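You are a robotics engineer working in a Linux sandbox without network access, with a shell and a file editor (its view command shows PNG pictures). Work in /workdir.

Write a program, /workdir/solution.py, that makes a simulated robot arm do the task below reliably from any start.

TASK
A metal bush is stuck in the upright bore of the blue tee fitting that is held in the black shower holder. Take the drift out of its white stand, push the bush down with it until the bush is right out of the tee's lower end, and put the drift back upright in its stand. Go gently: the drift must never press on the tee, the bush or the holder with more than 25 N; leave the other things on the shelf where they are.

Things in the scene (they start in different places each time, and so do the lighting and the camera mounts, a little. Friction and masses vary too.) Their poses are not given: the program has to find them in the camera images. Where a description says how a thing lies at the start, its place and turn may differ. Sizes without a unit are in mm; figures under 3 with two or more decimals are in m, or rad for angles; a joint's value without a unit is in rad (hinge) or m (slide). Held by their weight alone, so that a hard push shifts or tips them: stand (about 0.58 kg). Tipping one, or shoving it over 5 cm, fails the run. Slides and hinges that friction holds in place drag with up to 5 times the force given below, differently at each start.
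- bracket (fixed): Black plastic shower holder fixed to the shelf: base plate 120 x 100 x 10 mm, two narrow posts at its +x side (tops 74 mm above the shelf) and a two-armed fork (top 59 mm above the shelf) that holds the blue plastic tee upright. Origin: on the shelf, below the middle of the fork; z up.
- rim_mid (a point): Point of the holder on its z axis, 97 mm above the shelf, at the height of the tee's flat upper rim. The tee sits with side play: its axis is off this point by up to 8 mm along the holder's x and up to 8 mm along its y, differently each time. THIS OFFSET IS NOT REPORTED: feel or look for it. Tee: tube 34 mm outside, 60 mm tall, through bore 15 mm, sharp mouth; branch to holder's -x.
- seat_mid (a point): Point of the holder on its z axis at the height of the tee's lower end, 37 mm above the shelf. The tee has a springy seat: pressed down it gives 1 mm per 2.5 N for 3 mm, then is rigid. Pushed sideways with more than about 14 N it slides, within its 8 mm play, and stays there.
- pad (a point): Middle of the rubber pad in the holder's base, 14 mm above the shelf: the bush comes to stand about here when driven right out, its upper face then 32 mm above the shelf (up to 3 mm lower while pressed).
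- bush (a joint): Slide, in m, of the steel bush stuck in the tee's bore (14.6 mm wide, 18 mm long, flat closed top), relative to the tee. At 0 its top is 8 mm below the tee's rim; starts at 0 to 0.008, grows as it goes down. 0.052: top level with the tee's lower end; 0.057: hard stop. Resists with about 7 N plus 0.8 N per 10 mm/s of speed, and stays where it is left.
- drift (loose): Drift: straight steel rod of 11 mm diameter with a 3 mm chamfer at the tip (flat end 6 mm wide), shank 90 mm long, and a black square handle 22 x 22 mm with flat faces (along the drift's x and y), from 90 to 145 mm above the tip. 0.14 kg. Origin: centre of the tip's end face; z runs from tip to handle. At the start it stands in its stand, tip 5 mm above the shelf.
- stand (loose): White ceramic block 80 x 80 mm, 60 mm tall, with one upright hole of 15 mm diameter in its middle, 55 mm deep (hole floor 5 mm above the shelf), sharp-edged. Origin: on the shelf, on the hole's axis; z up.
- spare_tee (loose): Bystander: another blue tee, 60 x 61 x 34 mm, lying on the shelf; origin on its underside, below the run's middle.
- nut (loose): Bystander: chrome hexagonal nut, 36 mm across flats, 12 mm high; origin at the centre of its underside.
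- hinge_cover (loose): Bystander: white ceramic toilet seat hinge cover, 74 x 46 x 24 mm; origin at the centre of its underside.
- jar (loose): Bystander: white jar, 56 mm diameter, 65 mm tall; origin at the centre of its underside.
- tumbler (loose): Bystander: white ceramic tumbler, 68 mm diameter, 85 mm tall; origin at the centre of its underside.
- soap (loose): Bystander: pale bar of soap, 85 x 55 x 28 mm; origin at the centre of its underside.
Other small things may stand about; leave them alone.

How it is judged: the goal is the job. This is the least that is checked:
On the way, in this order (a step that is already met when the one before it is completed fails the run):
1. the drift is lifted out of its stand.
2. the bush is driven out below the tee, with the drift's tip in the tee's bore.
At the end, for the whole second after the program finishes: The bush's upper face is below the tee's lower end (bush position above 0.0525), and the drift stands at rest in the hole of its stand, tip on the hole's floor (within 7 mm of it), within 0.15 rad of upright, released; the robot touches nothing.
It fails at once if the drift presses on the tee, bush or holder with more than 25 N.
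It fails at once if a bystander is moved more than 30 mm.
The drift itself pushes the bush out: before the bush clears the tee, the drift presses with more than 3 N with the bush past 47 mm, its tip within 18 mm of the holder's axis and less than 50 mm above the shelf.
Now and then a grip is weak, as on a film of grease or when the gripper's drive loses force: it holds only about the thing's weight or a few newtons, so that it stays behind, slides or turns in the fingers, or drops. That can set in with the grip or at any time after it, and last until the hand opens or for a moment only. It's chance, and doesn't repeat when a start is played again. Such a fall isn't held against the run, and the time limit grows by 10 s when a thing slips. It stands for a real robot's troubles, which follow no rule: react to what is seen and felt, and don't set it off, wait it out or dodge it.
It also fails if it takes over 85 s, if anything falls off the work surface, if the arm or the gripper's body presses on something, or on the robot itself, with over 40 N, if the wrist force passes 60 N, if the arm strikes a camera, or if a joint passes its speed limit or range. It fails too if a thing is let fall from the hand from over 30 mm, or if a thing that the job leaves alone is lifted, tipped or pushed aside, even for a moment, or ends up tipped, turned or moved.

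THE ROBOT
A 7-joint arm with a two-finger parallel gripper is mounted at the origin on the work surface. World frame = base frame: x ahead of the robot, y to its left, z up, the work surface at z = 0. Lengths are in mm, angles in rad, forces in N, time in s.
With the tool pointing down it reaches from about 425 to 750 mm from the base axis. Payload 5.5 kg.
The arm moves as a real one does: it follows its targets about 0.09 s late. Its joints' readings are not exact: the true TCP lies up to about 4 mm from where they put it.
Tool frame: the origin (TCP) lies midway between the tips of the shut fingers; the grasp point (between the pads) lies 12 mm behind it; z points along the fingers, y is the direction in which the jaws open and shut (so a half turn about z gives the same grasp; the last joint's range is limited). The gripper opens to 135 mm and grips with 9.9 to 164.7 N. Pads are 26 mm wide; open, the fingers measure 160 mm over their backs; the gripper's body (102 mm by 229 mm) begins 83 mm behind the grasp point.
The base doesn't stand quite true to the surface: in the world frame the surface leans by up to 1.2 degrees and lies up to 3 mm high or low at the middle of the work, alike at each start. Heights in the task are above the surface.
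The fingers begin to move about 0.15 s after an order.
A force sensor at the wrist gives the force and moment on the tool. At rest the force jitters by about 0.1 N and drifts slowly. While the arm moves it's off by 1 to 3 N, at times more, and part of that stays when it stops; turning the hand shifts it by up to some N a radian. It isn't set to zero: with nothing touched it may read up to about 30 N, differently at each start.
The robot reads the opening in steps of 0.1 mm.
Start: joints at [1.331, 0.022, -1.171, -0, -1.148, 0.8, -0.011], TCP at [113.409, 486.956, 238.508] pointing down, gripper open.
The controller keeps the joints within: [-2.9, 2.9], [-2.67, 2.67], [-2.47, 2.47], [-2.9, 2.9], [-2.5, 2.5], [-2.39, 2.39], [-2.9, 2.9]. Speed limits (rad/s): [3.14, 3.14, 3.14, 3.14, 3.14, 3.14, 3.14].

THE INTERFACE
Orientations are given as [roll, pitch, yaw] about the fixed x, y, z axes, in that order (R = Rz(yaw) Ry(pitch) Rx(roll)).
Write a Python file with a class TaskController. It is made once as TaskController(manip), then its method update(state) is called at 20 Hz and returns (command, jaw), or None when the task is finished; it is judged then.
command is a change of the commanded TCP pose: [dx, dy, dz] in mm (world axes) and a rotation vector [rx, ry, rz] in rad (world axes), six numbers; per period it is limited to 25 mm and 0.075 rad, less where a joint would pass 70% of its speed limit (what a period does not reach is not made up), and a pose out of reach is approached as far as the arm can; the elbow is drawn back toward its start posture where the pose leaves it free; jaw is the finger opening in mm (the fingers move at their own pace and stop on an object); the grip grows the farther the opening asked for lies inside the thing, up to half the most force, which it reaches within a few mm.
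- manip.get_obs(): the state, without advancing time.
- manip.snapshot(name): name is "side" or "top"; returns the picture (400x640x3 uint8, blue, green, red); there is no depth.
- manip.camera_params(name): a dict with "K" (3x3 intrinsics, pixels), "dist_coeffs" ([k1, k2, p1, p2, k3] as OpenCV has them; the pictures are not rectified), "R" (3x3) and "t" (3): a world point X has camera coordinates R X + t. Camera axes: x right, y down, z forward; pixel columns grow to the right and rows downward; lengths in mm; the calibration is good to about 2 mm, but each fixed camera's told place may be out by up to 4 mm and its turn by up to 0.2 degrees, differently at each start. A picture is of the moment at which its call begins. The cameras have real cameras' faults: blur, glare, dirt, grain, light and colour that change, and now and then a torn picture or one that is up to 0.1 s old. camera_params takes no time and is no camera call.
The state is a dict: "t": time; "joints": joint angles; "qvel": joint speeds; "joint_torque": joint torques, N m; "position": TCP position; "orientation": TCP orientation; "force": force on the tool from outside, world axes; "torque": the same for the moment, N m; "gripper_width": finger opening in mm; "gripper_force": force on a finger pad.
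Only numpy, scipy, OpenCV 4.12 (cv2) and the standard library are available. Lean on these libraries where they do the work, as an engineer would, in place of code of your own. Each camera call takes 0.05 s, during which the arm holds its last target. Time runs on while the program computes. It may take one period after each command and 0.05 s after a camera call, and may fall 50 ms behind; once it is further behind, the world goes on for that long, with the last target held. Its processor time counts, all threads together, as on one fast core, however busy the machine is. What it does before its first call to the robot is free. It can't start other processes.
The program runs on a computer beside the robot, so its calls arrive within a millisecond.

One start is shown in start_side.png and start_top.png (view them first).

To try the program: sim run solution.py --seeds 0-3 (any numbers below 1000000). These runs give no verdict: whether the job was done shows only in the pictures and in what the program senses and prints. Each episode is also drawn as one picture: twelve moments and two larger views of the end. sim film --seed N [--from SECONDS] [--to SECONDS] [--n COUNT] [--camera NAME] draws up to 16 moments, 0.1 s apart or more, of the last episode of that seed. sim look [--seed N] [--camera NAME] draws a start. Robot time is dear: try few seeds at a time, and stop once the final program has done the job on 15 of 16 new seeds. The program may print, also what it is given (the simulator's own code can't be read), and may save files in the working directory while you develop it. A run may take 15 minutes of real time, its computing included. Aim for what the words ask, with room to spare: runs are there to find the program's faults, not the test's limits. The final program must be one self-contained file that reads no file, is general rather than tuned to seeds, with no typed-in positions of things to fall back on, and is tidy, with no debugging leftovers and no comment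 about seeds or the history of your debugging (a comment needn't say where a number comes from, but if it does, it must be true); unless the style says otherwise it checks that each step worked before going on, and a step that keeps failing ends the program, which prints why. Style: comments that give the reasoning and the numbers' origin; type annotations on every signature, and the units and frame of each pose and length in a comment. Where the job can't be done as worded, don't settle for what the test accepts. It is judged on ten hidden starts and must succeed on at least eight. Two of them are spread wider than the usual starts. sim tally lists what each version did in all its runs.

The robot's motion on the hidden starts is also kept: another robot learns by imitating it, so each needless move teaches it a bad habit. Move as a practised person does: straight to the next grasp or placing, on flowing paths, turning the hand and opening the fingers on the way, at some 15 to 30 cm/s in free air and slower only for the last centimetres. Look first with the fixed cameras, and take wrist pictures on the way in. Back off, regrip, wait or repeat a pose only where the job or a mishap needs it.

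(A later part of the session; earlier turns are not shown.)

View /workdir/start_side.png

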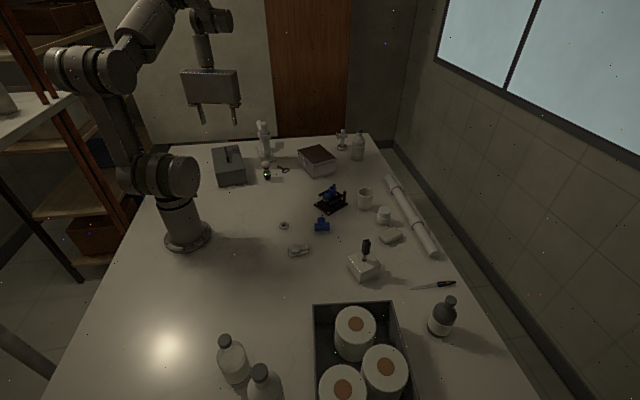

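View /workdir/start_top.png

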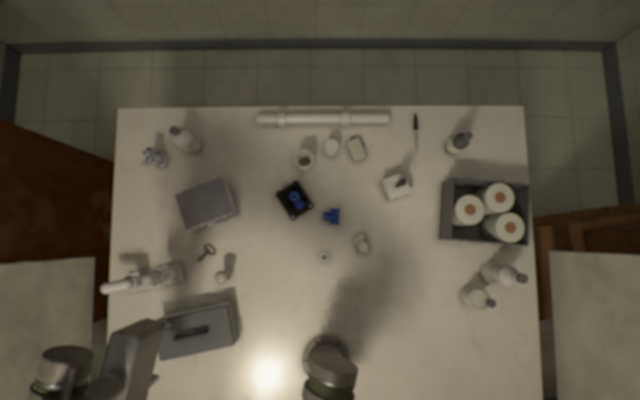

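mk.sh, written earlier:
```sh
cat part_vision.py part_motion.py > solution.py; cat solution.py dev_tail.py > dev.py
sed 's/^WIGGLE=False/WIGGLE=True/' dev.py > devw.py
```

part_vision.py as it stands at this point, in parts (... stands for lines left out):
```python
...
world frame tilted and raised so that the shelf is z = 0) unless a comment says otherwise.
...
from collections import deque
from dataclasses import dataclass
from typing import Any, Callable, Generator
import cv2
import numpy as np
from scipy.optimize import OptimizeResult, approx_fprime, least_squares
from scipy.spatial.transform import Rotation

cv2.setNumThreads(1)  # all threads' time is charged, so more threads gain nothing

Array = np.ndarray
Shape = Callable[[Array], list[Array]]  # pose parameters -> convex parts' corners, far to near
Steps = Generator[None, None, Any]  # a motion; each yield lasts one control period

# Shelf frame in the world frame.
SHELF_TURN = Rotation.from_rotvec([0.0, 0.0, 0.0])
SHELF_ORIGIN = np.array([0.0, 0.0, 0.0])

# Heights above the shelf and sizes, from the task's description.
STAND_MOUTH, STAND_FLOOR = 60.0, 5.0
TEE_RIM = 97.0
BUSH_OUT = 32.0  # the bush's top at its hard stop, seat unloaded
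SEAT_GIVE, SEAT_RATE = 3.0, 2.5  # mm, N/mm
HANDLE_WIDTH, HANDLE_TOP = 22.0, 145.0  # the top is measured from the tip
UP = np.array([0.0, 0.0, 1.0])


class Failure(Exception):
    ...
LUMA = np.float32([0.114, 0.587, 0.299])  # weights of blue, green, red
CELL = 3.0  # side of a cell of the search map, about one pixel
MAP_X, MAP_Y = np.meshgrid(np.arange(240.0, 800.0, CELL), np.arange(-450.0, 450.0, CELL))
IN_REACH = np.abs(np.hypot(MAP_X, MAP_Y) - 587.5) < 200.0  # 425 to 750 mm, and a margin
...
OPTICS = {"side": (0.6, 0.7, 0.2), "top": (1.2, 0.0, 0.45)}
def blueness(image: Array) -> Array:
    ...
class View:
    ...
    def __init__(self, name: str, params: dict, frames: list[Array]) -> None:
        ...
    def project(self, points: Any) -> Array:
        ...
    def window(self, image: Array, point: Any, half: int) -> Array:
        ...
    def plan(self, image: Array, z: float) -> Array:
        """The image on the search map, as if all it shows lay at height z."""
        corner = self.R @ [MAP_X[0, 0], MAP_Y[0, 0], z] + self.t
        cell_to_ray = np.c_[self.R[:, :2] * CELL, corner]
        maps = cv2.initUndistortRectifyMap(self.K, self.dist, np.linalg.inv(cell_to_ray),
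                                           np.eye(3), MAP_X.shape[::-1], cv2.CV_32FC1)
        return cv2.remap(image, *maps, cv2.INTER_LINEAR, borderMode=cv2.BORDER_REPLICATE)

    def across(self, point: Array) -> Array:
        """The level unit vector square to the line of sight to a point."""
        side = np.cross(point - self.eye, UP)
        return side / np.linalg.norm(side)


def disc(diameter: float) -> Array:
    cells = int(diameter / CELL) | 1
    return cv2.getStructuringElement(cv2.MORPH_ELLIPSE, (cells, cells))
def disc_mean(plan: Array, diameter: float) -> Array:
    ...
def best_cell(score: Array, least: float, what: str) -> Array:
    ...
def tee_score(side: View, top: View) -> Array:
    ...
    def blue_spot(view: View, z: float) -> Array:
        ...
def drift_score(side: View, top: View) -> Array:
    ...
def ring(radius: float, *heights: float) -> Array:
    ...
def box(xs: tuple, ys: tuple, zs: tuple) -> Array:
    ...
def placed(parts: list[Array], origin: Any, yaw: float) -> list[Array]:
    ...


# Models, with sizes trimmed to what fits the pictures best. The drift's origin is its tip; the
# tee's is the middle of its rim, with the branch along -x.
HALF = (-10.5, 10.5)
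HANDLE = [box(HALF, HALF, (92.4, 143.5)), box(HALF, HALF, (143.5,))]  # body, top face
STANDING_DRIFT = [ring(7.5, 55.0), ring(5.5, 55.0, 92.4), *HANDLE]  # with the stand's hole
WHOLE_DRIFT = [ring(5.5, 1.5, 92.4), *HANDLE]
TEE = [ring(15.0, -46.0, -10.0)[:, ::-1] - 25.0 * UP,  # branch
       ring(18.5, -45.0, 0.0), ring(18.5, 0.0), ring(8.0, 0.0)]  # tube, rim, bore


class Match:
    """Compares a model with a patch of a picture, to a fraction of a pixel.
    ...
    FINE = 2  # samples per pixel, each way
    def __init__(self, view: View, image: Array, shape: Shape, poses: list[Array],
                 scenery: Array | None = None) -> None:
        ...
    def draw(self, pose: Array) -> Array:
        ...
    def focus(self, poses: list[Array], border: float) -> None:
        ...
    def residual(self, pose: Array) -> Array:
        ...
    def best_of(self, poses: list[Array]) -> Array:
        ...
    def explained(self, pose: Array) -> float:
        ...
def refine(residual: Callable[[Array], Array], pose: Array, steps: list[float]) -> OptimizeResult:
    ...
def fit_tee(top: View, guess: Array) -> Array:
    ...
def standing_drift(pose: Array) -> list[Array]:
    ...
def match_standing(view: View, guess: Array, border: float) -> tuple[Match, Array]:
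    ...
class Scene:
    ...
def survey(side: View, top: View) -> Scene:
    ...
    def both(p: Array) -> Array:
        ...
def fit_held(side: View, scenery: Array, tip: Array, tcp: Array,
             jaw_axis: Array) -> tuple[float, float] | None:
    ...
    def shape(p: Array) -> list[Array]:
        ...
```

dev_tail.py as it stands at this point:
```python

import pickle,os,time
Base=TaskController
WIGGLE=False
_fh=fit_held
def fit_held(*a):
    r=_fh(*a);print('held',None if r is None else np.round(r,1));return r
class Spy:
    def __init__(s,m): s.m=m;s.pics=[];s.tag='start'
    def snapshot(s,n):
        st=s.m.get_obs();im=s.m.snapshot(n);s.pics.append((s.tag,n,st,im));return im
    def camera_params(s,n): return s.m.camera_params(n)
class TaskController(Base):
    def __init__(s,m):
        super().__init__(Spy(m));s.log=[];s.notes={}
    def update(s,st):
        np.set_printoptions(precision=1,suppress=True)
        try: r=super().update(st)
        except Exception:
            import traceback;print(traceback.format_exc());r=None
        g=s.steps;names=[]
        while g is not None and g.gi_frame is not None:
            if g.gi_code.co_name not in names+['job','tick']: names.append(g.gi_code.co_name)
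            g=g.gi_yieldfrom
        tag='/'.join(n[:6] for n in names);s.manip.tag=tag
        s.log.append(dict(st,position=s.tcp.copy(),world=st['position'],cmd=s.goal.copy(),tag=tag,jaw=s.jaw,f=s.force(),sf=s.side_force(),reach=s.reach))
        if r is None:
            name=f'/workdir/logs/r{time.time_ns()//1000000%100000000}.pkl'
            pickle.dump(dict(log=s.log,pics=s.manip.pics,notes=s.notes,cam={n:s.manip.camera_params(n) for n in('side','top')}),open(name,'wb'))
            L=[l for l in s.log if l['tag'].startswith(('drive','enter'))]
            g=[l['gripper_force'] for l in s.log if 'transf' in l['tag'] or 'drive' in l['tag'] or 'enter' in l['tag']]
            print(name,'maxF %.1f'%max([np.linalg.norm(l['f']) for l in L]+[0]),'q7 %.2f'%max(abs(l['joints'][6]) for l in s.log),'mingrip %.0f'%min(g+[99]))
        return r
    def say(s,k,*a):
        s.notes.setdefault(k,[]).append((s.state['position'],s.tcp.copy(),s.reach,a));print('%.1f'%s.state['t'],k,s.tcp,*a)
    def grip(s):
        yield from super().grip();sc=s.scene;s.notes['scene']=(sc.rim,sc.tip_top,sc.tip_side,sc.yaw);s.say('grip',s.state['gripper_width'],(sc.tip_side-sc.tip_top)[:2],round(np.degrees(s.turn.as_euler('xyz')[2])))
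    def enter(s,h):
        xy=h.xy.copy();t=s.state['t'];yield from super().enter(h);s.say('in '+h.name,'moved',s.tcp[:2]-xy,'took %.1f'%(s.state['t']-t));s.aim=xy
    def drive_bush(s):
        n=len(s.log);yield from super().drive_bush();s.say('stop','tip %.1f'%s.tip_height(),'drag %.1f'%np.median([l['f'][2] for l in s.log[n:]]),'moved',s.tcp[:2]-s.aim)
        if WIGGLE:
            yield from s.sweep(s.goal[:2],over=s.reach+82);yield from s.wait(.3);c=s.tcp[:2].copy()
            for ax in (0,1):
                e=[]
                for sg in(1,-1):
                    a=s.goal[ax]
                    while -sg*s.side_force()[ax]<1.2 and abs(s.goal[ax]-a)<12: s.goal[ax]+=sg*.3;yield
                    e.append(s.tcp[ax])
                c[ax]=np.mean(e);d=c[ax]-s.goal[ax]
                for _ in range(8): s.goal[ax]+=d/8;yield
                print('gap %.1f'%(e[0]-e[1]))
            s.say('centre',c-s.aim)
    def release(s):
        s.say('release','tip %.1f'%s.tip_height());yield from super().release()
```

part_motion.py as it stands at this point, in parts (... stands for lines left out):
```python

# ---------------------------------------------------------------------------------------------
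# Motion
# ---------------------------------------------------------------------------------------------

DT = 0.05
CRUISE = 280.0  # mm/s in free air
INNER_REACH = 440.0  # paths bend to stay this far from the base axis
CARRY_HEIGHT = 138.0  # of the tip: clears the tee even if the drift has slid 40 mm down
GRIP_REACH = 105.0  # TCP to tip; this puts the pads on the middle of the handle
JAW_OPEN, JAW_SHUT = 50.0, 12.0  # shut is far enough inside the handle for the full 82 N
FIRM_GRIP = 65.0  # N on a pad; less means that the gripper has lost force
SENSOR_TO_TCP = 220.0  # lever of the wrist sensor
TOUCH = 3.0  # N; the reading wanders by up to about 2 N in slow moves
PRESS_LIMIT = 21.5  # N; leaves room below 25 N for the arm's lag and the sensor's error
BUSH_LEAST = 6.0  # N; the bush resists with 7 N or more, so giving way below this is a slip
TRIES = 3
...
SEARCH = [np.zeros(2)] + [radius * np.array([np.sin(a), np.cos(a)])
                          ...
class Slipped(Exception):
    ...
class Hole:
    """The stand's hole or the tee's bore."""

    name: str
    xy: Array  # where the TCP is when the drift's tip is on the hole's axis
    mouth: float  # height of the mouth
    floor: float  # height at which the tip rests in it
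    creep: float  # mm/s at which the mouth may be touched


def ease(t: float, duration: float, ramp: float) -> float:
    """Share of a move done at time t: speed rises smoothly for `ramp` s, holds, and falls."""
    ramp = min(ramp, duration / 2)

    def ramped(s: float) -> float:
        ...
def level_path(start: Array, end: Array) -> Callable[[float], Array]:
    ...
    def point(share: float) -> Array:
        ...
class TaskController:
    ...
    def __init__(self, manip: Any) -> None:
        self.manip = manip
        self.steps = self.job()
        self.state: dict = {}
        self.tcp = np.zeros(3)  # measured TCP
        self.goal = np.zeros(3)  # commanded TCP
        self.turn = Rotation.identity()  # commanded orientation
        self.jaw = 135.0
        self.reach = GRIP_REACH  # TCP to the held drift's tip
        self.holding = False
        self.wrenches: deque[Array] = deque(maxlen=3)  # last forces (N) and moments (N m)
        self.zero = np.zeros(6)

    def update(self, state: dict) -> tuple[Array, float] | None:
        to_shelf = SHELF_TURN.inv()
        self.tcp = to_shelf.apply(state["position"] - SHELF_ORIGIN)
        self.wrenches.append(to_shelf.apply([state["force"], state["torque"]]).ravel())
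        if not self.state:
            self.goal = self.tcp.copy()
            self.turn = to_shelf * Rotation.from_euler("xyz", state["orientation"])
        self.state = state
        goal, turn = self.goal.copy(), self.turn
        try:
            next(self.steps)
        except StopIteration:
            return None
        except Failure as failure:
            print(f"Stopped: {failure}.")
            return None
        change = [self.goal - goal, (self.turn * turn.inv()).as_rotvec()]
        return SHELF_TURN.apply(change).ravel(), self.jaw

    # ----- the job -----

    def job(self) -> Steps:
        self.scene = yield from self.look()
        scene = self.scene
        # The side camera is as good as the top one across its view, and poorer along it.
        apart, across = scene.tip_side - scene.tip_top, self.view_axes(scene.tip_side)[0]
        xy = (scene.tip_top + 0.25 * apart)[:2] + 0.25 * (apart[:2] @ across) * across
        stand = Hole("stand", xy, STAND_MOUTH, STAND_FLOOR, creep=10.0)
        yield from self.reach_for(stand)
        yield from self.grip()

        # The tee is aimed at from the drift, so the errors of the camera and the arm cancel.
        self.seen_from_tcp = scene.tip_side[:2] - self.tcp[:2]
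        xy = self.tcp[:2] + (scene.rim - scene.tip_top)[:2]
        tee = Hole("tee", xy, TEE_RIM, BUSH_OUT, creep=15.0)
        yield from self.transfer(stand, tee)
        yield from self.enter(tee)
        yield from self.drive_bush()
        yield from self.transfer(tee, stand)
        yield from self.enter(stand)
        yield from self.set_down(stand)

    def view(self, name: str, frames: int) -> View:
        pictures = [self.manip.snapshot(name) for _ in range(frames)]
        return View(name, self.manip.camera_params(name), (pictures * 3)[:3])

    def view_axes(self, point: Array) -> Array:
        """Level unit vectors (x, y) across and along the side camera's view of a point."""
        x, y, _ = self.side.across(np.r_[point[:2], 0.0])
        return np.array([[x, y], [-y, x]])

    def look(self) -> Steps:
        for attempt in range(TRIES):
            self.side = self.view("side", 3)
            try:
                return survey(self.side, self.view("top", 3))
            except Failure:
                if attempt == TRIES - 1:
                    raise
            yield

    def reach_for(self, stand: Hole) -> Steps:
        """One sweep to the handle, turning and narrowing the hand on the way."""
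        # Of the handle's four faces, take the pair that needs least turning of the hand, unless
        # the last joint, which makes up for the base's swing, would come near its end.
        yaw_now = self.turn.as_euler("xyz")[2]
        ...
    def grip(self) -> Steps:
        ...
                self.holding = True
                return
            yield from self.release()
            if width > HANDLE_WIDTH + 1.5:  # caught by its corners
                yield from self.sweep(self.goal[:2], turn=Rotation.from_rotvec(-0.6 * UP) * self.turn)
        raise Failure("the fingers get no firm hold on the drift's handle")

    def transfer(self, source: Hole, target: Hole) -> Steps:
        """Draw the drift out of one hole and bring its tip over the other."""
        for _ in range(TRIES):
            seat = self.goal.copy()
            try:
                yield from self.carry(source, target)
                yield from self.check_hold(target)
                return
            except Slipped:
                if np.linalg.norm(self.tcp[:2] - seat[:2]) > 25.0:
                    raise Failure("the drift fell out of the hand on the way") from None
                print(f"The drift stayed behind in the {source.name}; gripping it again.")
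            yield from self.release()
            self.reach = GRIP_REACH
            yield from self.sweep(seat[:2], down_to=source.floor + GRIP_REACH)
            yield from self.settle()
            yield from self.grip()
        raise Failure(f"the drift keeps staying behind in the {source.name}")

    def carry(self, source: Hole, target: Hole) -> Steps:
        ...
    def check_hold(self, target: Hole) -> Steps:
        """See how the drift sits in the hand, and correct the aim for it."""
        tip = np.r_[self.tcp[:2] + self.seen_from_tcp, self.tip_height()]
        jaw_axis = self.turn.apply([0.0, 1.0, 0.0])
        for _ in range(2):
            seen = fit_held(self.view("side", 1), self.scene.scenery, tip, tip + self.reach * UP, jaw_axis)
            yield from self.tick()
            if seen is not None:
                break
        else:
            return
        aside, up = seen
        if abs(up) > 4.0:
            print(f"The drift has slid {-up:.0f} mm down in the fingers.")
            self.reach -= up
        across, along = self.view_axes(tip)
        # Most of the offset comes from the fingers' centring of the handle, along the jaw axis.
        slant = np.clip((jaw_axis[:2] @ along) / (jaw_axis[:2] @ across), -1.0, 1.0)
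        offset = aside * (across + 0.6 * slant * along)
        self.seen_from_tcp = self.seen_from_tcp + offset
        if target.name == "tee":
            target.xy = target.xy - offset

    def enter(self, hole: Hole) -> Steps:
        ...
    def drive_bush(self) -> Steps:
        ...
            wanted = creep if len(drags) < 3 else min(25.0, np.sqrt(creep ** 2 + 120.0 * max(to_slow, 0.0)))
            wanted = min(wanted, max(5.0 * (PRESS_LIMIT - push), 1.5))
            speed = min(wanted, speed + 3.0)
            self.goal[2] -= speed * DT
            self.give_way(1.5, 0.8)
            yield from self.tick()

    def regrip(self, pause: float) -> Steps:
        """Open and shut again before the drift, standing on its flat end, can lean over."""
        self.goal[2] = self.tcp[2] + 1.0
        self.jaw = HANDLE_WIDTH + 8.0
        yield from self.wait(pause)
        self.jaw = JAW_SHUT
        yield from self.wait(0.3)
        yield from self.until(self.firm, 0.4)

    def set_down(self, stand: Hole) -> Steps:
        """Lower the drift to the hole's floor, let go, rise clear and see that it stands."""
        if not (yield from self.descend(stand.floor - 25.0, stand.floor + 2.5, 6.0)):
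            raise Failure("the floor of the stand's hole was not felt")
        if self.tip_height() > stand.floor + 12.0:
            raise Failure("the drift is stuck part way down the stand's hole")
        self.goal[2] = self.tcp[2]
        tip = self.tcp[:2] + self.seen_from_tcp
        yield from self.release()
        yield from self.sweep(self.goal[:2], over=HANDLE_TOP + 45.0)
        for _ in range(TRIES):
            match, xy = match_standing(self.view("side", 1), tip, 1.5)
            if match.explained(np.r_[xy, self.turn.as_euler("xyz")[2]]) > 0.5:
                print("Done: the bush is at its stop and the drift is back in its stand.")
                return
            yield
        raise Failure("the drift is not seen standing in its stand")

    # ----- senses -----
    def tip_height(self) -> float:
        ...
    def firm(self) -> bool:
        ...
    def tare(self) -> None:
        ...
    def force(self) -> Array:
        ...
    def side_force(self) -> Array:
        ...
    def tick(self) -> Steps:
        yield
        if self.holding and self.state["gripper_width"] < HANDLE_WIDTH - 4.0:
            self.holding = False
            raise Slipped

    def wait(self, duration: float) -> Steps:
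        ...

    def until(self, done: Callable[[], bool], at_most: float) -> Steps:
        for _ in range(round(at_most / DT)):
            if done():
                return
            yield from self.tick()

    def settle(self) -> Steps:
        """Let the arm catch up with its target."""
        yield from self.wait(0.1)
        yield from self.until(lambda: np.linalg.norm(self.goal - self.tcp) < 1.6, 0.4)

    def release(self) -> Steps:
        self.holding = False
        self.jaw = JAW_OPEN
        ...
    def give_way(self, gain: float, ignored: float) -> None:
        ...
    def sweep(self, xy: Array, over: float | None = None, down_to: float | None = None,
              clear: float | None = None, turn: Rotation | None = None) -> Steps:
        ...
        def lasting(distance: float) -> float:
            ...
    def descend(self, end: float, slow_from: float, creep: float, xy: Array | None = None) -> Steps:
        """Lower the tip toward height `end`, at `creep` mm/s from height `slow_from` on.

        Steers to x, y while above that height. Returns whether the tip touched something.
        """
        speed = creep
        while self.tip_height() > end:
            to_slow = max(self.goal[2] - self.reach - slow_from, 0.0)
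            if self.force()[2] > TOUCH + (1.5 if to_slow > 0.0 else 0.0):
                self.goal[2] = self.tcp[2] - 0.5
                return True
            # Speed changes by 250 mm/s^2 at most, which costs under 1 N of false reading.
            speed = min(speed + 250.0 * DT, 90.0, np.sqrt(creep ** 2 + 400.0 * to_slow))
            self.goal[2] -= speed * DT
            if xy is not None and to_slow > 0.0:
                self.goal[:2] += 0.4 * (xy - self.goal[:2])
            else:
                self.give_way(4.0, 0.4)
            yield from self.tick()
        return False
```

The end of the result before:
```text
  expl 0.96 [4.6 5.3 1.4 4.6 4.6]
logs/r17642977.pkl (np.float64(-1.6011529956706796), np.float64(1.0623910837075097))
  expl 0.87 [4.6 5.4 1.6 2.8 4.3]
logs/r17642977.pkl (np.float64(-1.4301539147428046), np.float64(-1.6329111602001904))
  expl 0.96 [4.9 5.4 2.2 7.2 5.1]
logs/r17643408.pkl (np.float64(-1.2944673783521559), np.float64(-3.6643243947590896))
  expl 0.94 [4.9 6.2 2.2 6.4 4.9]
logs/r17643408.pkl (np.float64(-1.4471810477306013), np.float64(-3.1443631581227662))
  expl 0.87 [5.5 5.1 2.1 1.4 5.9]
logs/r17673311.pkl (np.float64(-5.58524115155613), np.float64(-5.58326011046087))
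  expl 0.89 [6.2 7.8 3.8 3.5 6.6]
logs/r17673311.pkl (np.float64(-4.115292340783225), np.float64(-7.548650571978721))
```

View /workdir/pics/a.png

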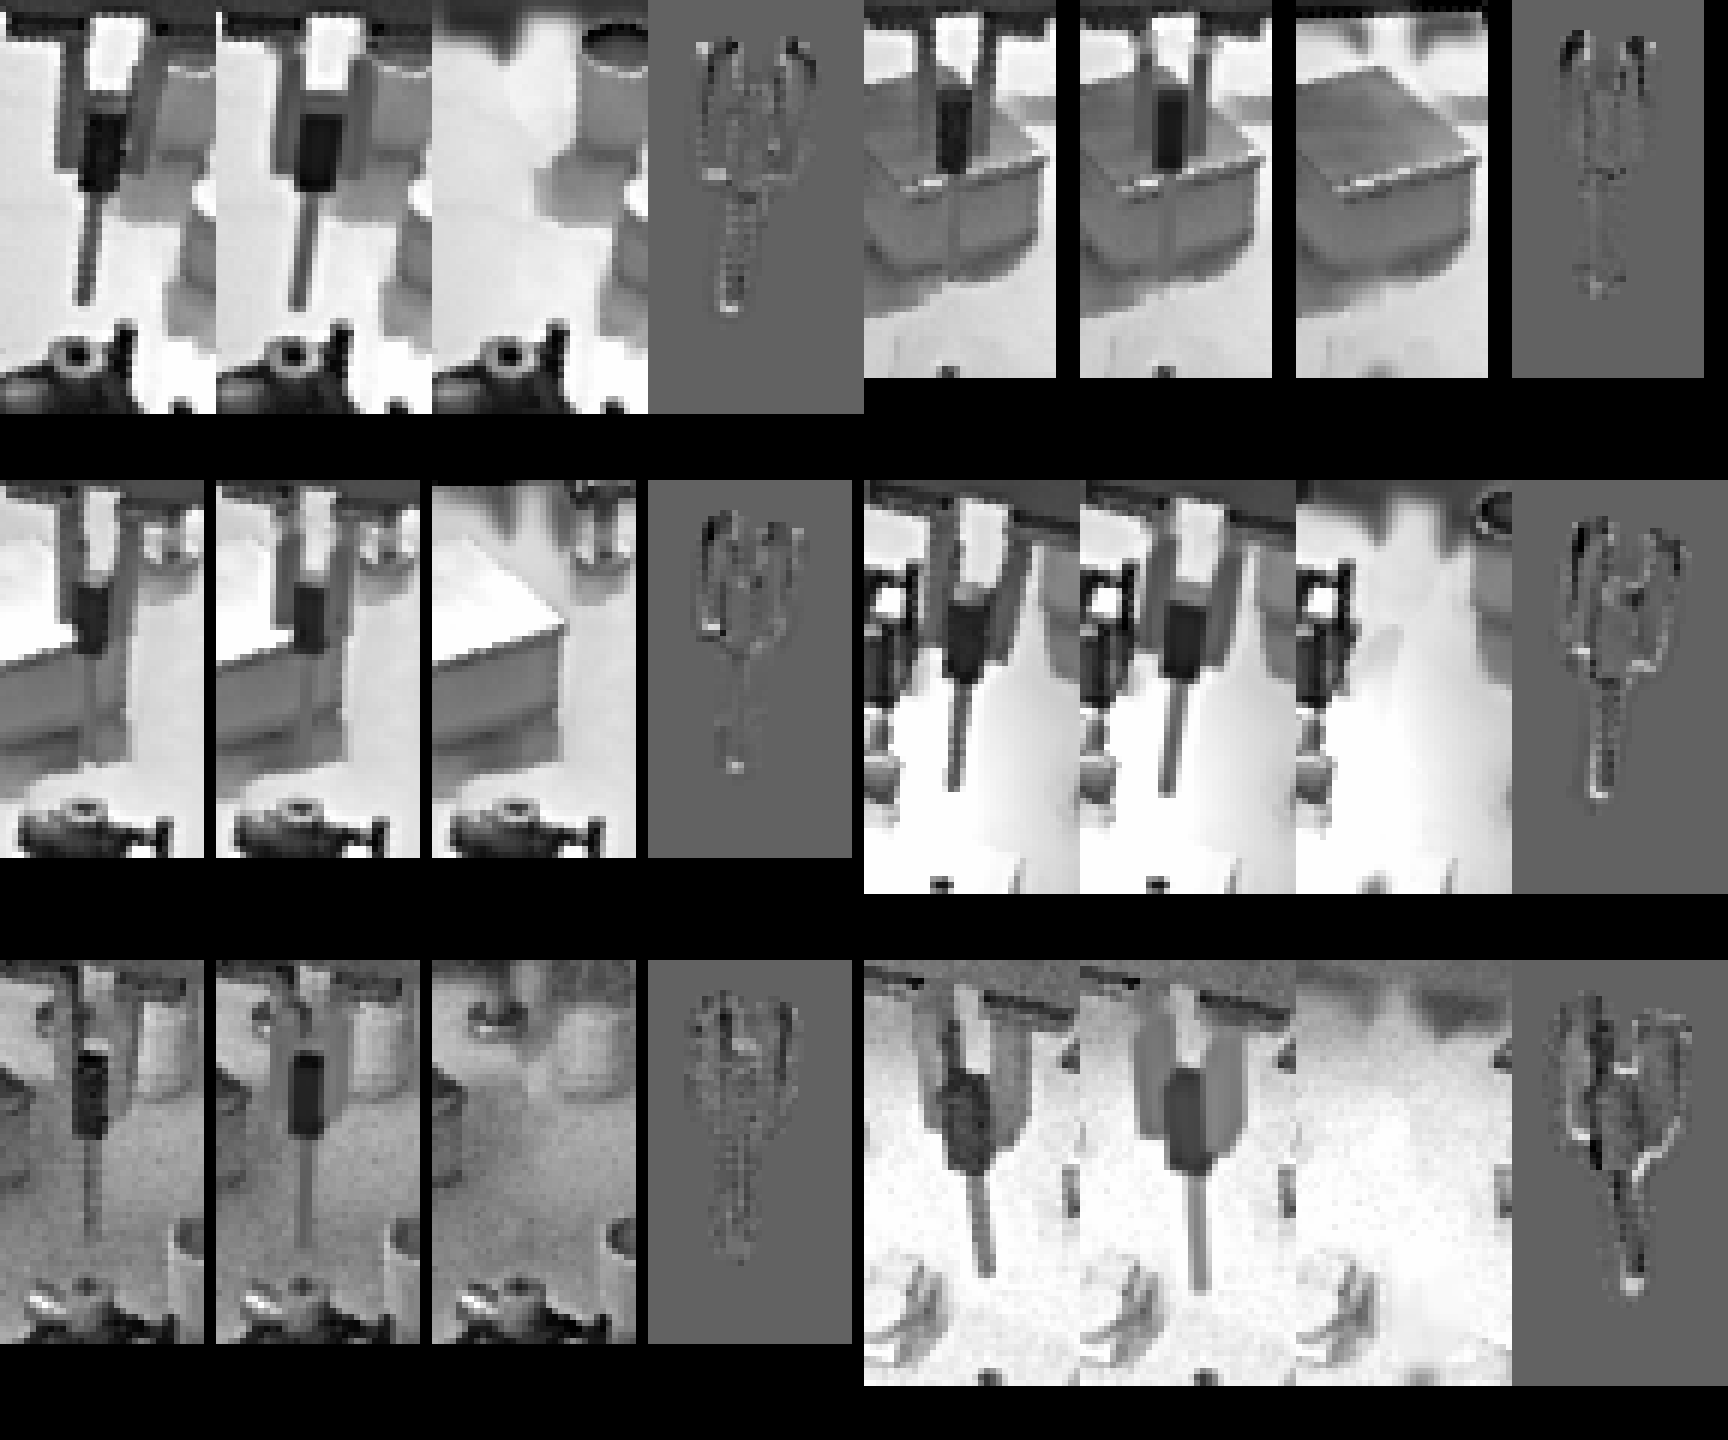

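```bash
cd /workdir; python3 - <<'E'
s=open('part_vision.py').read()
s=s.replace('''# Shelf frame in the world frame.
SHELF_TURN = Rotation.from_rotvec([0.0, 0.0, 0.0])
SHELF_ORIGIN = np.array([0.0, 0.0, 0.0])''','''# The shelf frame in the world frame, which is alike at each start. The lean was measured by
# touching the stand and the tee in many places, the height with the two cameras.
SHELF_TURN = Rotation.from_rotvec([0.0, -0.019, 0.0])
SHELF_ORIGIN = np.array([0.0, 0.0, -12.5])''')
s=s.replace("WHOLE_DRIFT = [ring(5.5, 1.5, 92.4), *HANDLE]","WHOLE_DRIFT = [ring(5.5, 3.5, 92.4), *HANDLE]")
a=s.index("def fit_held")
s=s[:a]+'''def fit_held(side: View, scenery: Array, tip: Array, reach: float, jaw_axis: Array,
             in_stand: bool) -> Array | None:
    """How far the gripped drift is from where its `tip` should be, or None if that isn't clear.

    The result is (across the line of sight, second), where the second offset is along the line of
    sight for a drift in its stand, which can't have slid, and upward for one in the air.
    """
    across, along = side.axes(tip)
    near_jaw = -jaw_axis * np.sign(jaw_axis @ along)
    yaw = np.arctan2(near_jaw[1], near_jaw[0])
    far, near = (box((11.0 * s, 23.5 * s), (-12.0, 12.0), (reach + 3.0, reach + 55.0)) for s in (-1, 1))

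    def shape(p: Array) -> list[Array]:
        hand = tip + p[0] * across + (p[1] * along if in_stand else 0.0)
        drift = (placed(STANDING_DRIFT, hand, yaw) if in_stand
                 else placed(WHOLE_DRIFT, hand + p[1] * UP, yaw))
        return [*placed([far], hand, yaw), *drift, *placed([near], hand, yaw)]

    # Beyond 40 mm down or 25 mm up, the handle would have left the pads.
    seconds = np.arange(-8.0, 9.0, 4.0) if in_stand else np.arange(-40.0, 26.0, 5.0)
    corners = [np.array([a, b]) for a in (-6.0, 6.0) for b in seconds[[0, -1]]]
    match = Match(side, side.light, shape, corners, scenery)
    match.focus(corners + [np.zeros(2)], 1.5)
    pose = match.best_of([np.array([a, 0.0]) for a in np.arange(-9.0, 10.0, 3.0)])
    pose = match.best_of([np.array([pose[0], b]) for b in seconds])
    match.focus([pose], 2.5)
    pose = refine(match.residual, pose, [0.3, 0.5]).x
    return pose if match.explained(pose) > 0.6 else None
'''
s=s.replace('''    def across(self, point: Array) -> Array:
        """The level unit vector square to the line of sight to a point."""
        side = np.cross(point - self.eye, UP)
        return side / np.linalg.norm(side)''','''    def axes(self, point: Array) -> Array:
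        """Level unit vectors across and along the line of sight to a point."""
        x, y = (point[:2] - self.eye[:2]) / np.linalg.norm(point[:2] - self.eye[:2])
        return np.array([[y, -x, 0.0], [x, y, 0.0]])''')
open('part_vision.py','w').write(s)

s=open('part_motion.py').read()
a=s.index("    def job(");b=s.index("    def look(")
s=s[:a]+'''    def job(self) -> Steps:
        scene = self.scene = yield from self.look()
        # The side camera is as good as the top one across its view, and poorer along it.
        axes = self.side.axes(scene.tip_side)
        tip = scene.tip_top + ([0.5, 0.25] * (axes @ (scene.tip_side - scene.tip_top))) @ axes
        stand = Hole("stand", tip[:2], STAND_MOUTH, STAND_FLOOR, creep=10.0)
        yield from self.reach_for(stand)
        yield from self.grip()

        # The tee is aimed at from the drift, so the errors of the cameras and the arm cancel;
        # what counts is only how far the fingers have pushed the drift in centring it.
        self.seen_from_tcp = scene.tip_side[:2] - self.tcp[:2]
        aim = self.tcp[:2] + (scene.rim - scene.tip_top)[:2]
        seen = yield from self.see_held(in_stand=True)
        pushed = (seen @ axes)[:2]
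        self.seen_from_tcp += pushed
        tee = Hole("tee", aim - pushed, TEE_RIM, np.mean(BUSH_START), creep=15.0)

        hole, bush_out = stand, False  # the hole that the tip is in
        for _ in range(TRIES + 1):
            try:
                if not bush_out:
                    if hole is stand:
                        yield from self.transfer(stand, tee)
                    yield from self.drive_bush(tee)
                    hole, bush_out = tee, True
                if hole is tee:
                    yield from self.transfer(tee, stand)
                yield from self.set_down(stand)
                print("Done: the bush is at its stop and the drift is back in its stand.")
                return
            except Slipped:
                hole = yield from self.recover([stand, tee])
        raise Failure("the drift keeps slipping out of the fingers")

    def view(self, name: str, frames: int) -> View:
        pictures = [self.manip.snapshot(name) for _ in range(frames)]
        return View(name, self.manip.camera_params(name), (pictures * 3)[:3])

'''+s[b:]
a=s.index("    def transfer(");b=s.index("    def regrip(")
s=s[:a]+'''    def see_held(self, in_stand: bool) -> Steps:
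        """Offsets of the drift from where it should be (see fit_held); none if it can't be seen."""
        for _ in range(2):
            yield from self.tick()
            tip = np.r_[self.tcp[:2] + self.seen_from_tcp, STAND_FLOOR if in_stand else self.tip_height()]
            seen = fit_held(self.view("side", 1), self.scene.scenery, tip, self.reach,
                            self.turn.apply([0.0, 1.0, 0.0]), in_stand)
            if seen is not None:
                return seen
        return np.zeros(2)

    def transfer(self, source: Hole, target: Hole) -> Steps:
        """Draw the drift out of one hole, carry it over in one flow and put its tip in the other."""
        for _ in self.sweep(target.xy, over=CARRY_HEIGHT + self.reach,
                            clear=source.mouth + self.reach + 15.0):
            if self.tip_height() < source.mouth - 3.0:
                source.xy = self.tcp[:2].copy()  # the stand may be nudged until the tip is out
            yield
        yield from self.settle(0.05)

        aside, up = yield from self.see_held(in_stand=False)
        if abs(up) > 5.0:
            print(f"The drift has slid {abs(up):.0f} mm in the fingers.")
            self.reach, self.doubt = self.reach - up, 5.0
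        offset = aside * self.side.axes(target.xy)[0, :2]
        if target.name == "tee" or abs(aside) > 3.0:
            target.xy = target.xy - 0.6 * offset
        yield from self.enter(target)

    def enter(self, hole: Hole) -> Steps:
        """Feel the tip into a hole; after a landing beside it, hop to the next place."""
        axes = self.side.axes(hole.xy)[:, :2]
        self.tare()
        for offset in SEARCH:
            xy = hole.xy + offset @ axes
            if offset.any() and not (yield from self.hop(xy)):
                break
            inside = hole.mouth - 5.5  # below a pressed rim, above the bush
            touched = yield from self.descend(inside, hole.mouth + self.doubt, hole.creep, xy)
            if not touched or (yield from self.lean(inside)):
                break
        else:
            raise Failure(f"the drift's tip can't find the hole of the {hole.name}")
        hole.xy = self.tcp[:2].copy()

    def lean(self, inside: float) -> Steps:
        """Press lightly and give way: on its chamfer the tip slides in. Returns whether it did."""
        for period in range(40):
            push = self.force()[2]
            self.give_way(5.0, 0.3)
            self.goal[2] -= np.clip(2.0 * (5.0 - push), -6.0, 8.0) * DT
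            yield from self.tick()
            if self.tip_height() < inside:
                return True
            if period >= 5 and push > TOUCH and np.linalg.norm(self.side_force()) < 0.3 * push:
                break
        return False

    def hop(self, xy: Array) -> Steps:
        """Lift the tip just clear and move it to x, y. False if a wall shows it is in the hole."""
        start = self.tcp.copy()
        for _ in self.sweep(xy, over=start[2] + 4.5, clear=start[2] + 4.0):
            yield
            if self.force()[2] < 2.0 and np.linalg.norm(self.side_force()) > 3.0:
                yield from self.sweep(start[:2])
                return False
        yield from self.settle()
        return True

    def drive_bush(self, tee: Hole) -> Steps:
        """Push the bush to its hard stop, mending a weak grip or a jam on the way."""
        for attempt in range(1, TRIES + 2):
            trouble = yield from self.push(tee)
            self.goal[2] = self.tcp[2] + 1.0
            if trouble is None:
                tee.floor = BUSH_OUT
                return
            print(f"Pushing stopped: {trouble}.")
            if trouble == JAMMED:
                yield from self.sweep(self.goal[:2], over=self.goal[2] + 4.0)
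                yield from self.settle()
            else:
                yield from self.regrip(0.1 * attempt)
                self.reach, self.doubt = self.tcp[2] - tee.floor, 4.0
        raise Failure(trouble)

    def push(self, tee: Hole) -> Steps:
        """Push down until the hard stop is felt. Returns None then, or else the trouble.

        Keeps `tee.floor` at the height of the bush's unloaded top.
        """
        speed, drags = tee.creep, []
        met = firm_at = None  # tip heights: on meeting the bush, and when last pushing it firmly
        while True:
            push, height = self.force()[2], self.tip_height()
            drag = np.median(drags[-20:]) if drags else 0.0
            pushing = push > max(BUSH_LEAST, 0.7 * drag)
            if met is None and (push > 2.0 and height < BUSH_START[1] + 1.0 or pushing):
                met = firm_at = height
                tee.floor = height + push / SEAT_RATE
            if pushing:
                firm_at, tee.floor = height, height + min(push / SEAT_RATE, SEAT_GIVE)

            # The stop comes with the seat pressed down; the arm is about 0.2 s behind.
            to_slow = height - 0.2 * speed - (BUSH_OUT - SEAT_GIVE + self.doubt)
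            if to_slow < 0.0 and push > min(drag + 3.0, PRESS_LIMIT) and (drags or push > PRESS_LIMIT - 3.0):
                return None
            if np.linalg.norm(self.force()) > PRESS_LIMIT + 1.0:
                return JAMMED
            if self.tcp[2] < TEE_RIM + 8.0:
                raise Failure("the fingers are down at the tee, but the bush's stop was not felt")
            if met is not None and (not self.firm() or firm_at - height > 3.5):
                return SLIDING
            if met is None and height < tee.floor - 10.0 - self.doubt:
                return SLIDING

            moving = pushing and met - height > SEAT_GIVE + 0.5
            if moving and (to_slow > 0.0 or len(drags) < 3):
                drags.append(push - 0.08 * speed)  # less the bush's 0.8 N per 10 mm/s
            # A rigid stop adds about 1 N per mm/s before the arm responds.
            creep = np.clip(0.7 * (PRESS_LIMIT - drag - 2.0), 1.5, 5.0)
            if drags:
                wanted = min(25.0, np.sqrt(creep ** 2 + 150.0 * max(to_slow, 0.0)), 5.0 * (PRESS_LIMIT - push))
            else:
                wanted = min(tee.creep if to_slow > 5.0 else creep, PRESS_LIMIT - 2.0 - push)
            speed = np.clip(wanted, 1.5, speed + 4.0)
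            self.goal[2] -= speed * DT
            self.give_way(2.0, 0.7)
            yield from self.tick()

    def recover(self, holes: list[Hole]) -> Steps:
        """Get hold of the drift again after it has left the fingers; returns the hole it is in."""
        hole = min(holes, key=lambda h: np.linalg.norm(h.xy - self.tcp[:2]))
        if np.linalg.norm(hole.xy - self.tcp[:2]) > 25.0:
            raise Failure("the drift fell out of the hand on the way")
        print(f"The drift stayed behind in the {hole.name}; gripping it again.")
        yield from self.release()
        self.reach = GRIP_REACH
        yield from self.sweep(hole.xy, down_to=hole.floor + GRIP_REACH)
        yield from self.settle()
        yield from self.grip()
        return hole

'''+s[b:]
s=s.replace('''    def settle(self) -> Steps:
        """Let the arm catch up with its target."""
        yield from self.wait(0.1)''','''    def settle(self, at_least: float = 0.1) -> Steps:
        """Let the arm catch up with its target."""
        yield from self.wait(at_least)''')
s=s.replace('''                print("Done: the bush is at its stop and the drift is back in its stand.")
                return
            yield
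        raise Failure("the drift is not''','''                return
            yield
        raise Failure("the drift is not''')
s=s.replace("stand.floor + 2.5, 6.0","stand.floor + self.doubt, 7.0")
s=s.replace("        self.holding = False\n        self.wrenches","        self.doubt = 2.0  # how far off the tip's height may be\n        self.holding = False\n        self.wrenches")
s=s.replace("TRIES = 3\n",'TRIES = 3\nSLIDING, JAMMED = "the drift slides in the fingers", "the bush resists the force that is allowed"\n')
s=s.replace("to_slow = max(self.goal[2] - self.reach - slow_from, 0.0)","to_slow = max(self.tip_height() - 0.2 * speed - slow_from, 0.0)")
s=s.replace("""                self.goal[2] = self.tcp[2] - 0.5
                return True""","""                self.goal[2] = max(self.goal[2], self.tcp[2] - 1.0)
                return True""")
s=s.replace("np.sqrt(creep ** 2 + 400.0 * to_slow)","np.sqrt(creep ** 2 + 300.0 * to_slow)")
open('part_motion.py','w').write(s)
s=open('part_vision.py').read()
s=s.replace("BUSH_OUT = 32.0","BUSH_START = (81.0, 89.0)  # range of the bush's top at the start\nBUSH_OUT = 32.0")
open('part_vision.py','w').write(s)
s=open('dev_tail.py').read()
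s=s.replace("def drive_bush(s):","def drive_bush(s,tee):").replace("super().drive_bush()","super().drive_bush(tee)").replace("s.aim=xy","s.aim=xy;s.notes.setdefault('aim',xy)")
s=s.replace("print('held',None if r is None else np.round(r,1))","print('held',r)")
open('dev_tail.py','w').write(s)
E
sh mk.sh; sim run devw.py --seeds 4-8 | grep -v drawn
```

```text
seed 4: ran (25.63 s, 0.83 s of it while the program computed)
  peaks (forces smoothed over 0.04 s; joint_speed as a share of its limit): {'wrist_N': 14.28, 'joint_speed': 0.29}
  printed:
    5.5 grip [ 448.7 -237.1  110.6] 21.753999999999998 [ 0.9 -3.1] -121
    held [-4.2 -1.7]
    held [-1.5 -2. ]
    9.9 in tee [632.8  82.2 196.1] moved [0.1 0.5] took 1.7
    13.9 stop [632.2  82.3 133.9] tip 28.9 drag 12.8 moved [-0.4  0.5]
    gap 3.6
    gap 3.7
    17.0 centre [631.6  79.2 187.6] [-1.4 -0.4]
    held [ 0.6 -1.2]
    21.8 in stand [ 449.1 -236.4  159.3] moved [0.1 0.4] took 2.4
    23.1 release [ 448.7 -236.7  110.6] tip 5.6
    Done: the bush is at its stop and the drift is back in its stand.
    /workdir/logs/r17975865.pkl maxF 16.5 q7 1.54 mingrip 81
seed 5: ran (26.02 s, 0.37 s of it while the program computed)
  peaks (forces smoothed over 0.04 s; joint_speed as a share of its limit): {'wrist_N': 16.74, 'joint_speed': 0.18}
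  printed:
    4.0 grip [569.  236.3 110.7] 21.605 [-0.8  8.1] -112
    held [-2.2  0.5]
    held [1.2 1.8]
    9.0 in tee [ 527.5 -156.8  196.4] moved [-0.2 -2.7] took 2.1
    12.7 stop [ 527.3 -158.2  134.6] tip 29.6 drag 14.2 moved [-0.3 -4.1]
    gap 3.7
    gap 4.5
    17.3 centre [ 528.3 -161.4  187.4] [ 0.7 -4.8]
    held [-1.5  0.1]
    22.2 in stand [569.5 237.  159.1] moved [-0.   0.8] took 2.4
    23.5 release [569.8 236.5 110.6] tip 5.6
    Done: the bush is at its stop and the drift is back in its stand.
    /workdir/logs/r17979144.pkl maxF 18.6 q7 1.50 mingrip 82
seed 6: ran (27.67 s, 0.42 s of it while the program computed)
  peaks (forces smoothed over 0.04 s; joint_speed as a share of its limit): {'wrist_N': 16.16, 'joint_speed': 0.23}
  printed:
    5.1 grip [ 600.8 -139.4  110.9] 21.753999999999998 [1.9 6.6] -134
    held [-3.8  3.4]
    held [ 0.7 -0.6]
    10.6 in tee [665.1 166.7 196.1] moved [1.6 5.6] took 3.0
    14.5 stop [664.5 166.8 134.2] tip 29.2 drag 13.5 moved [1.1 5.6]
    gap 0.6
    gap 3.8
    19.2 centre [664.7 164.7 187.6] [0.3 6. ]
    held [-0.7  2.3]
    23.8 in stand [ 601.  -139.   159.5] moved [0.  0.3] took 2.4
    25.2 release [ 601.1 -139.2  110.8] tip 5.8
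    Done: the bush is at its stop and the drift is back in its stand.
    /workdir/logs/r17979724.pkl maxF 18.3 q7 1.04 mingrip 81
seed 7: ran (25.34 s, 0.19 s of it while the program computed)
  peaks (forces smoothed over 0.04 s; joint_speed as a share of its limit): {'wrist_N': 16.22, 'joint_speed': 0.19}
  printed:
    4.1 grip [626.6 264.5 110.6] 21.753999999999998 [-0.6  6.2] -98
    held [-4.3  0.1]
    held [ 0.6 -0.7]
    8.6 in tee [511.2 -61.  196.4] moved [-0.7 -1.7] took 1.8
    12.3 stop [510.5 -61.1 134.5] tip 29.5 drag 13.1 moved [-1.4 -1.9]
    gap 3.0
    gap 4.7
    16.7 centre [510.4 -64.3 187.4] [-1.6 -2.9]
    held [-0.3 -1.6]
    21.4 in stand [627.3 264.6 159.3] moved [0.2 0.2] took 2.4
    22.8 release [627.7 264.6 110.4] tip 5.4
    Done: the bush is at its stop and the drift is back in its stand.
    /workdir/logs/r17978973.pkl maxF 18.2 q7 1.58 mingrip 81
seed 8: ran (27.84 s, 0.44 s of it while the program computed)
  peaks (forces smoothed over 0.04 s; joint_speed as a share of its limit): {'wrist_N': 9.96, 'joint_speed': 0.24}
  printed:
    5.0 grip [ 587.7 -172.7  110.9] 21.753999999999998 [ 0.6 -0.5] -101
    held [-2.5 -3. ]
    held [-1.  -2.1]
    9.9 in tee [447.  224.7 195.9] moved [-0.2  0.8] took 1.7
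    13.3 stop [446.9 224.  134.5] tip 29.5 drag 8.5 moved [-0.2  0.1]
    gap 5.0
    gap 4.8
    18.9 centre [445.5 221.  187.9] [-1.8 -0.3]
    held [ 0.1 -0.9]
    24.0 in stand [ 588.  -172.5  159.1] moved [0.1 0.1] took 2.4
    25.3 release [ 588.2 -172.   110.8] tip 5.8
    Done: the bush is at its stop and the drift is back in its stand.
    /workdir/logs/r18053870.pkl maxF 11.8 q7 1.69 mingrip 82
5 run
```

```bash
cd /workdir; cat > t9.py <<'E'
import pickle,sys,glob
from part_vision import *
np.set_printoptions(suppress=True,linewidth=200,precision=2)
A=[];B=[]
for f in sorted(glob.glob('logs/r*.pkl')):
    d=pickle.load(open(f,'rb'));P=d['pics'];N=d['notes']
    if 'aim' not in N: continue
    S,T=[View(n,d['cam'][n],[p[3] for p in P[:6] if p[1]==n]) for n in('side','top')]
    sc=survey(S,T);sh=lambda w:SHELF_TURN.inv().apply(w-SHELF_ORIGIN)
    tag,n,st,im=P[6];g=sh(st['position']);j=(SHELF_TURN.inv()*Rotation.from_euler('xyz',st['orientation'])).apply([0,1,0])
    ax=S.axes(sc.tip_side);p=(fit_held(View(n,d['cam'][n],[im]*3),sc.scenery,sc.tip_side,105,j,True)@ax)
    out=[f[5:-4],'tip',sc.tip_top[:2],'rim',sc.rim[:2],'s-t',(sc.tip_side-sc.tip_top)[:2],'push',p[:2],'top-tcp',(sc.tip_top+p-g)[:2]]
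    if 'centre' in N:
        w,tcp,_,(e,)=N['centre'][0];c=sh(w)[:2]+(N['aim']+e-tcp[:2])
        out+=['rim-c',sc.rim[:2]-c,'err',c-(g+sc.rim-sc.tip_top-p)[:2]]
    print(*out,'dz %.1f'%(sh(N['stop'][0][0])[2]-g[2]-24))
D=pickle.load(open('set.pkl','rb'));X=[];Y=[]
for k in range(2,62):
    d=D[k];S,T=[View(n,d['cam'][n],(d[n]*3)[:3]) for n in('side','top')];sc=survey(S,T)
    X.append([1,(sc.tip_top[0]-550)/100,sc.tip_top[1]/100]);Y.append((sc.tip_side-sc.tip_top)[:2])
c=np.linalg.lstsq(X,Y)[0];print(c.T,(np.array(Y)-np.array(X)@c).std(0))
E
python3 t9.py
```

```text
r17975865 tip [ 447.59 -236.38] rim [626.35  81.45] s-t [ 0.94 -3.1 ] push [-4.35 -1.24] top-tcp [-5.43 -0.53] rim-c [-4.89  0.12] err [-0.54 -0.65] dz -0.8
r17978973 tip [626.52 262.66] rim [507.91 -60.17] s-t [-0.63  6.17] push [-4.07  1.17] top-tcp [-4.28 -0.77] rim-c [-2.32  2.03] err [-1.96 -2.8 ] dz -0.2
r17979144 tip [569.34 234.11] rim [ 526.47 -155.64] s-t [-0.75  8.14] push [-2.08  0.87] top-tcp [-1.83 -1.32] rim-c [-1.87  3.37] err [ 0.04 -4.7 ] dz -0.1
r17979724 tip [ 599.76 -141.27] rim [660.14 163.51] s-t [1.93 6.64] push [-2.62  4.29] top-tcp [-3.72  2.44] rim-c [-3.63 -3.62] err [-0.09  6.06] dz -0.5
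r18053870 tip [ 586.95 -172.69] rim [442.6  221.67] s-t [ 0.64 -0.46] push [-3.14 -2.29] top-tcp [-3.95 -2.26] rim-c [-2.68 -1.96] err [-1.27 -0.3 ] dz -0.5
[[ 0.99 -0.03 -0.09]
 [-5.2  -0.41  0.59]] [1.47 1.68]
```

```bash
cd /workdir; python3 - <<'E'
s=open('part_motion.py').read()
def rep(a,b,n=1):
    global s
    assert s.count(a)>=1,a
    s=s.replace(a,b)
rep('''DT = 0.05
''','''DT = 0.05
RADIAL_ERROR = 3.5  # the cameras show the hand this much nearer the base axis than it reports
''')
rep('''def ease(''','''def outward(point: Array, distance: float) -> Array:
    """The point moved level, away from the base axis."""
    return point + distance * np.r_[point[:2], 0.0] / np.linalg.norm(point[:2])


def ease(''')
rep('to_shelf.apply(state["position"] - SHELF_ORIGIN)','outward(to_shelf.apply(state["position"] - SHELF_ORIGIN), -RADIAL_ERROR)')
rep('''change = [self.goal - goal, (self.turn * turn.inv()).as_rotvec()]''','''change = [outward(self.goal, RADIAL_ERROR) - outward(goal, RADIAL_ERROR),
                  (self.turn * turn.inv()).as_rotvec()]''')
rep('''        pushed = (seen @ axes)[:2]
''','''        jaw_axis = self.turn.apply([0.0, 1.0, 0.0])
        pushed = (seen @ axes @ jaw_axis) * jaw_axis[:2]
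''')
rep("    creep: float  # mm/s at which the mouth may be touched\n","")
rep(", creep=10.0","");rep(", creep=15.0","");rep("hole.creep","CREEP");rep("tee.creep","CREEP")
rep("INNER_REACH =","CREEP = 15.0  # mm/s where the tip may touch; a rigid touch costs about 1 N per mm/s\nINNER_REACH =")
rep('''over=CARRY_HEIGHT + self.reach,
                            clear=source.mouth + self.reach + 15.0):''','''over=TEE_RIM + HOVER + self.reach,
                            down_to=target.mouth + HOVER + self.reach,
                            clear=source.mouth + self.reach + 15.0):''')
rep("CARRY_HEIGHT = 138.0  # of the tip: clears the tee even if the drift has slid 40 mm down","HOVER = 41.0  # the tip's clearance; the drift can slide 40 mm down before it leaves the pads")
open('part_motion.py','w').write(s)
E
sh mk.sh; sim run dev.py --seeds 9-16 | grep -v drawn
```

```text
seed 9: ran (19.93 s, 0.58 s of it while the program computed)
  peaks (forces smoothed over 0.04 s; joint_speed as a share of its limit): {'wrist_N': 10.29, 'joint_speed': 0.27}
  printed:
    4.2 grip [541.9 123.  110.6] 21.753999999999998 [-6.5  1.9] -78
    held [ 0.8 -0.9]
    held [ 1.8 -4.3]
    8.3 in tee [ 585.9 -128.1  196.2] moved [-0.   0.2] took 1.6
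    12.0 stop [ 585.4 -128.2  134.5] tip 29.5 drag 8.6 moved [-0.6  0.1]
    held [-0.3 -3. ]
    16.0 in stand [542.8 123.3 159.2] moved [0.2 0.4] took 1.6
    17.4 release [542.8 123.6 110.5] tip 5.5
    Done: the bush is at its stop and the drift is back in its stand.
    /workdir/logs/r18246545.pkl maxF 9.8 q7 2.01 mingrip 81
seed 10: ran (19.2 s, 0.55 s of it while the program computed)
  peaks (forces smoothed over 0.04 s; joint_speed as a share of its limit): {'wrist_N': 35.4, 'joint_speed': 0.32}
  printed:
    5.2 grip [ 530.8 -225.8  110.6] 21.903 [4.  4.4] -72
    held [-0.5  2.3]
    held [-2.6 14. ]
    The drift has slid 14 mm in the fingers.
    10.8 in tee [585.4 130.4 191.7] moved [1.  2.9] took 2.8
    Pushing stopped: the bush resists the force that is allowed.
    Pushing stopped: the bush resists the force that is allowed.
    Pushing stopped: the bush resists the force that is allowed.
    Pushing stopped: the bush resists the force that is allowed.
    Stopped: the bush resists the force that is allowed.
    /workdir/logs/r18243383.pkl maxF 38.4 q7 2.31 mingrip 82
seed 11: ran (20.7 s, 0.4 s of it while the program computed)
  peaks (forces smoothed over 0.04 s; joint_speed as a share of its limit): {'wrist_N': 22.88, 'joint_speed': 0.22}
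  printed:
    4.8 grip [582.  -67.  110.8] 21.605 [6.3 4.8] -108
    held [-2.4  3.9]
    held [-1.9  3.6]
    8.9 in tee [596.8 216.6 196.1] moved [0.  0.8] took 1.7
    12.9 stop [596.3 216.4 134.1] tip 29.1 drag 12.7 moved [-0.5  0.6]
    held [-0.3 11.4]
    The drift has slid 11 mm in the fingers.
    17.4 in stand [582.7 -66.6 147.7] moved [0.3 0.3] took 1.9
    18.1 release [582.7 -66.7 110.4] tip 16.8
    Done: the bush is at its stop and the drift is back in its stand.
    /workdir/logs/r18250753.pkl maxF 14.1 q7 1.39 mingrip 82
seed 12: ran (20.21 s, 0.41 s of it while the program computed)
  peaks (forces smoothed over 0.04 s; joint_speed as a share of its limit): {'wrist_N': 14.12, 'joint_speed': 0.27}
  printed:
    3.3 grip [322.  290.1 110.5] 21.753999999999998 [-3.6 -0.5] -91
    held [-1.1 -0.8]
    held [2.3 0.5]
    8.0 in tee [560.5 -61.1 196.3] moved [0.1 0.3] took 1.7
    11.7 stop [560.1 -61.2 134.4] tip 29.4 drag 11.7 moved [-0.3  0.2]
    held [-0.4 -1.6]
    16.3 in stand [321.7 290.  159. ] moved [-0.2  0.7] took 1.6
    17.6 release [322.2 289.7 110.4] tip 5.4
    Done: the bush is at its stop and the drift is back in its stand.
    /workdir/logs/r18247810.pkl maxF 12.8 q7 1.67 mingrip 81
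seed 13: ran (21.28 s, 0.48 s of it while the program computed)
  peaks (forces smoothed over 0.04 s; joint_speed as a share of its limit): {'wrist_N': 15.2, 'joint_speed': 0.21}
  printed:
    3.6 grip [448.  249.7 110.6] 22.052 [-4.6 -2.2] -116
    held [-0.2  1.6]
    held [ 1.2 -1.8]
    8.3 in tee [442.6 -88.7 196.2] moved [0.1 0.3] took 1.7
    Pushing stopped: the drift slides in the fingers.
    12.8 stop [442.5 -88.9 133.6] tip 30.3 drag 12.3 moved [0.1 0.1]
    held [ 0.5 -1.6]
    17.3 in stand [448.5 250.1 157.8] moved [0.  0.5] took 1.8
    18.7 release [448.6 249.9 109.6] tip 6.2
    Done: the bush is at its stop and the drift is back in its stand.
    /workdir/logs/r18292524.pkl maxF 14.1 q7 1.34 mingrip 0
seed 14: ran (20.58 s, 0.48 s of it while the program computed)
  peaks (forces smoothed over 0.04 s; joint_speed as a share of its limit): {'wrist_N': 10.51, 'joint_speed': 0.26}
  printed:
    4.5 grip [612.5 104.6 110.7] 21.753999999999998 [-1.8 -3.5] -76
    held [ 1.  -0.1]
    held [ 1.9 -2.1]
    8.7 in tee [ 597.9 -213.7  196.3] moved [0.1 0.2] took 1.6
    12.4 stop [ 597.5 -213.9  134.6] tip 29.6 drag 9.2 moved [-0.3  0. ]
    held [ 0.2 -3. ]
    16.8 in stand [613.2 105.  158.8] moved [0.1 0.4] took 1.7
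    18.0 release [613.3 105.2 110.6] tip 5.6
    Done: the bush is at its stop and the drift is back in its stand.
    /workdir/logs/r18294020.pkl maxF 10.3 q7 2.17 mingrip 81
seed 15: ran (22.02 s, 0.47 s of it while the program computed)
  peaks (forces smoothed over 0.04 s; joint_speed as a share of its limit): {'wrist_N': 12.07, 'joint_speed': 0.3}
  printed:
    4.8 grip [ 432.8 -181.5  110.6] 21.605 [-0.2  1.7] -97
    held [ 1.4 -4.8]
    held [-1.  -1.5]
    9.7 in tee [477.1 227.9 196.1] moved [ 0.5 -1.5] took 1.9
    13.4 stop [477.7 227.  133.9] tip 28.9 drag 8.7 moved [ 1.  -2.4]
    held [-0.6 -4.1]
    18.1 in stand [ 433.3 -181.5  158.8] moved [-0.  0.] took 1.8
    19.4 release [ 433.4 -180.8  110.5] tip 5.5
    Done: the bush is at its stop and the drift is back in its stand.
    /workdir/logs/r18297430.pkl maxF 9.9 q7 1.87 mingrip 82
seed 16: ran (20.82 s, 0.38 s of it while the program computed)
  peaks (forces smoothed over 0.04 s; joint_speed as a share of its limit): {'wrist_N': 14.84, 'joint_speed': 0.19}
  printed:
    4.4 grip [642.3 186.2 110.7] 21.605 [5.3 2.2] -104
    held [-0.7  2.8]
    held [-0.2  2.3]
    8.8 in tee [ 524.3 -176.8  196.2] moved [-0.   0.1] took 1.6
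    12.5 stop [ 523.8 -176.9  134.6] tip 29.6 drag 13.4 moved [-0.5 -0.1]
    held [-0.8  0.5]
    17.0 in stand [643.3 186.8 158.9] moved [0.1 0.6] took 1.6
    18.3 release [643.2 187.  110.5] tip 5.5
    Done: the bush is at its stop and the drift is back in its stand.
    /workdir/logs/r18300339.pkl maxF 14.5 q7 1.68 mingrip 82
8 run
```

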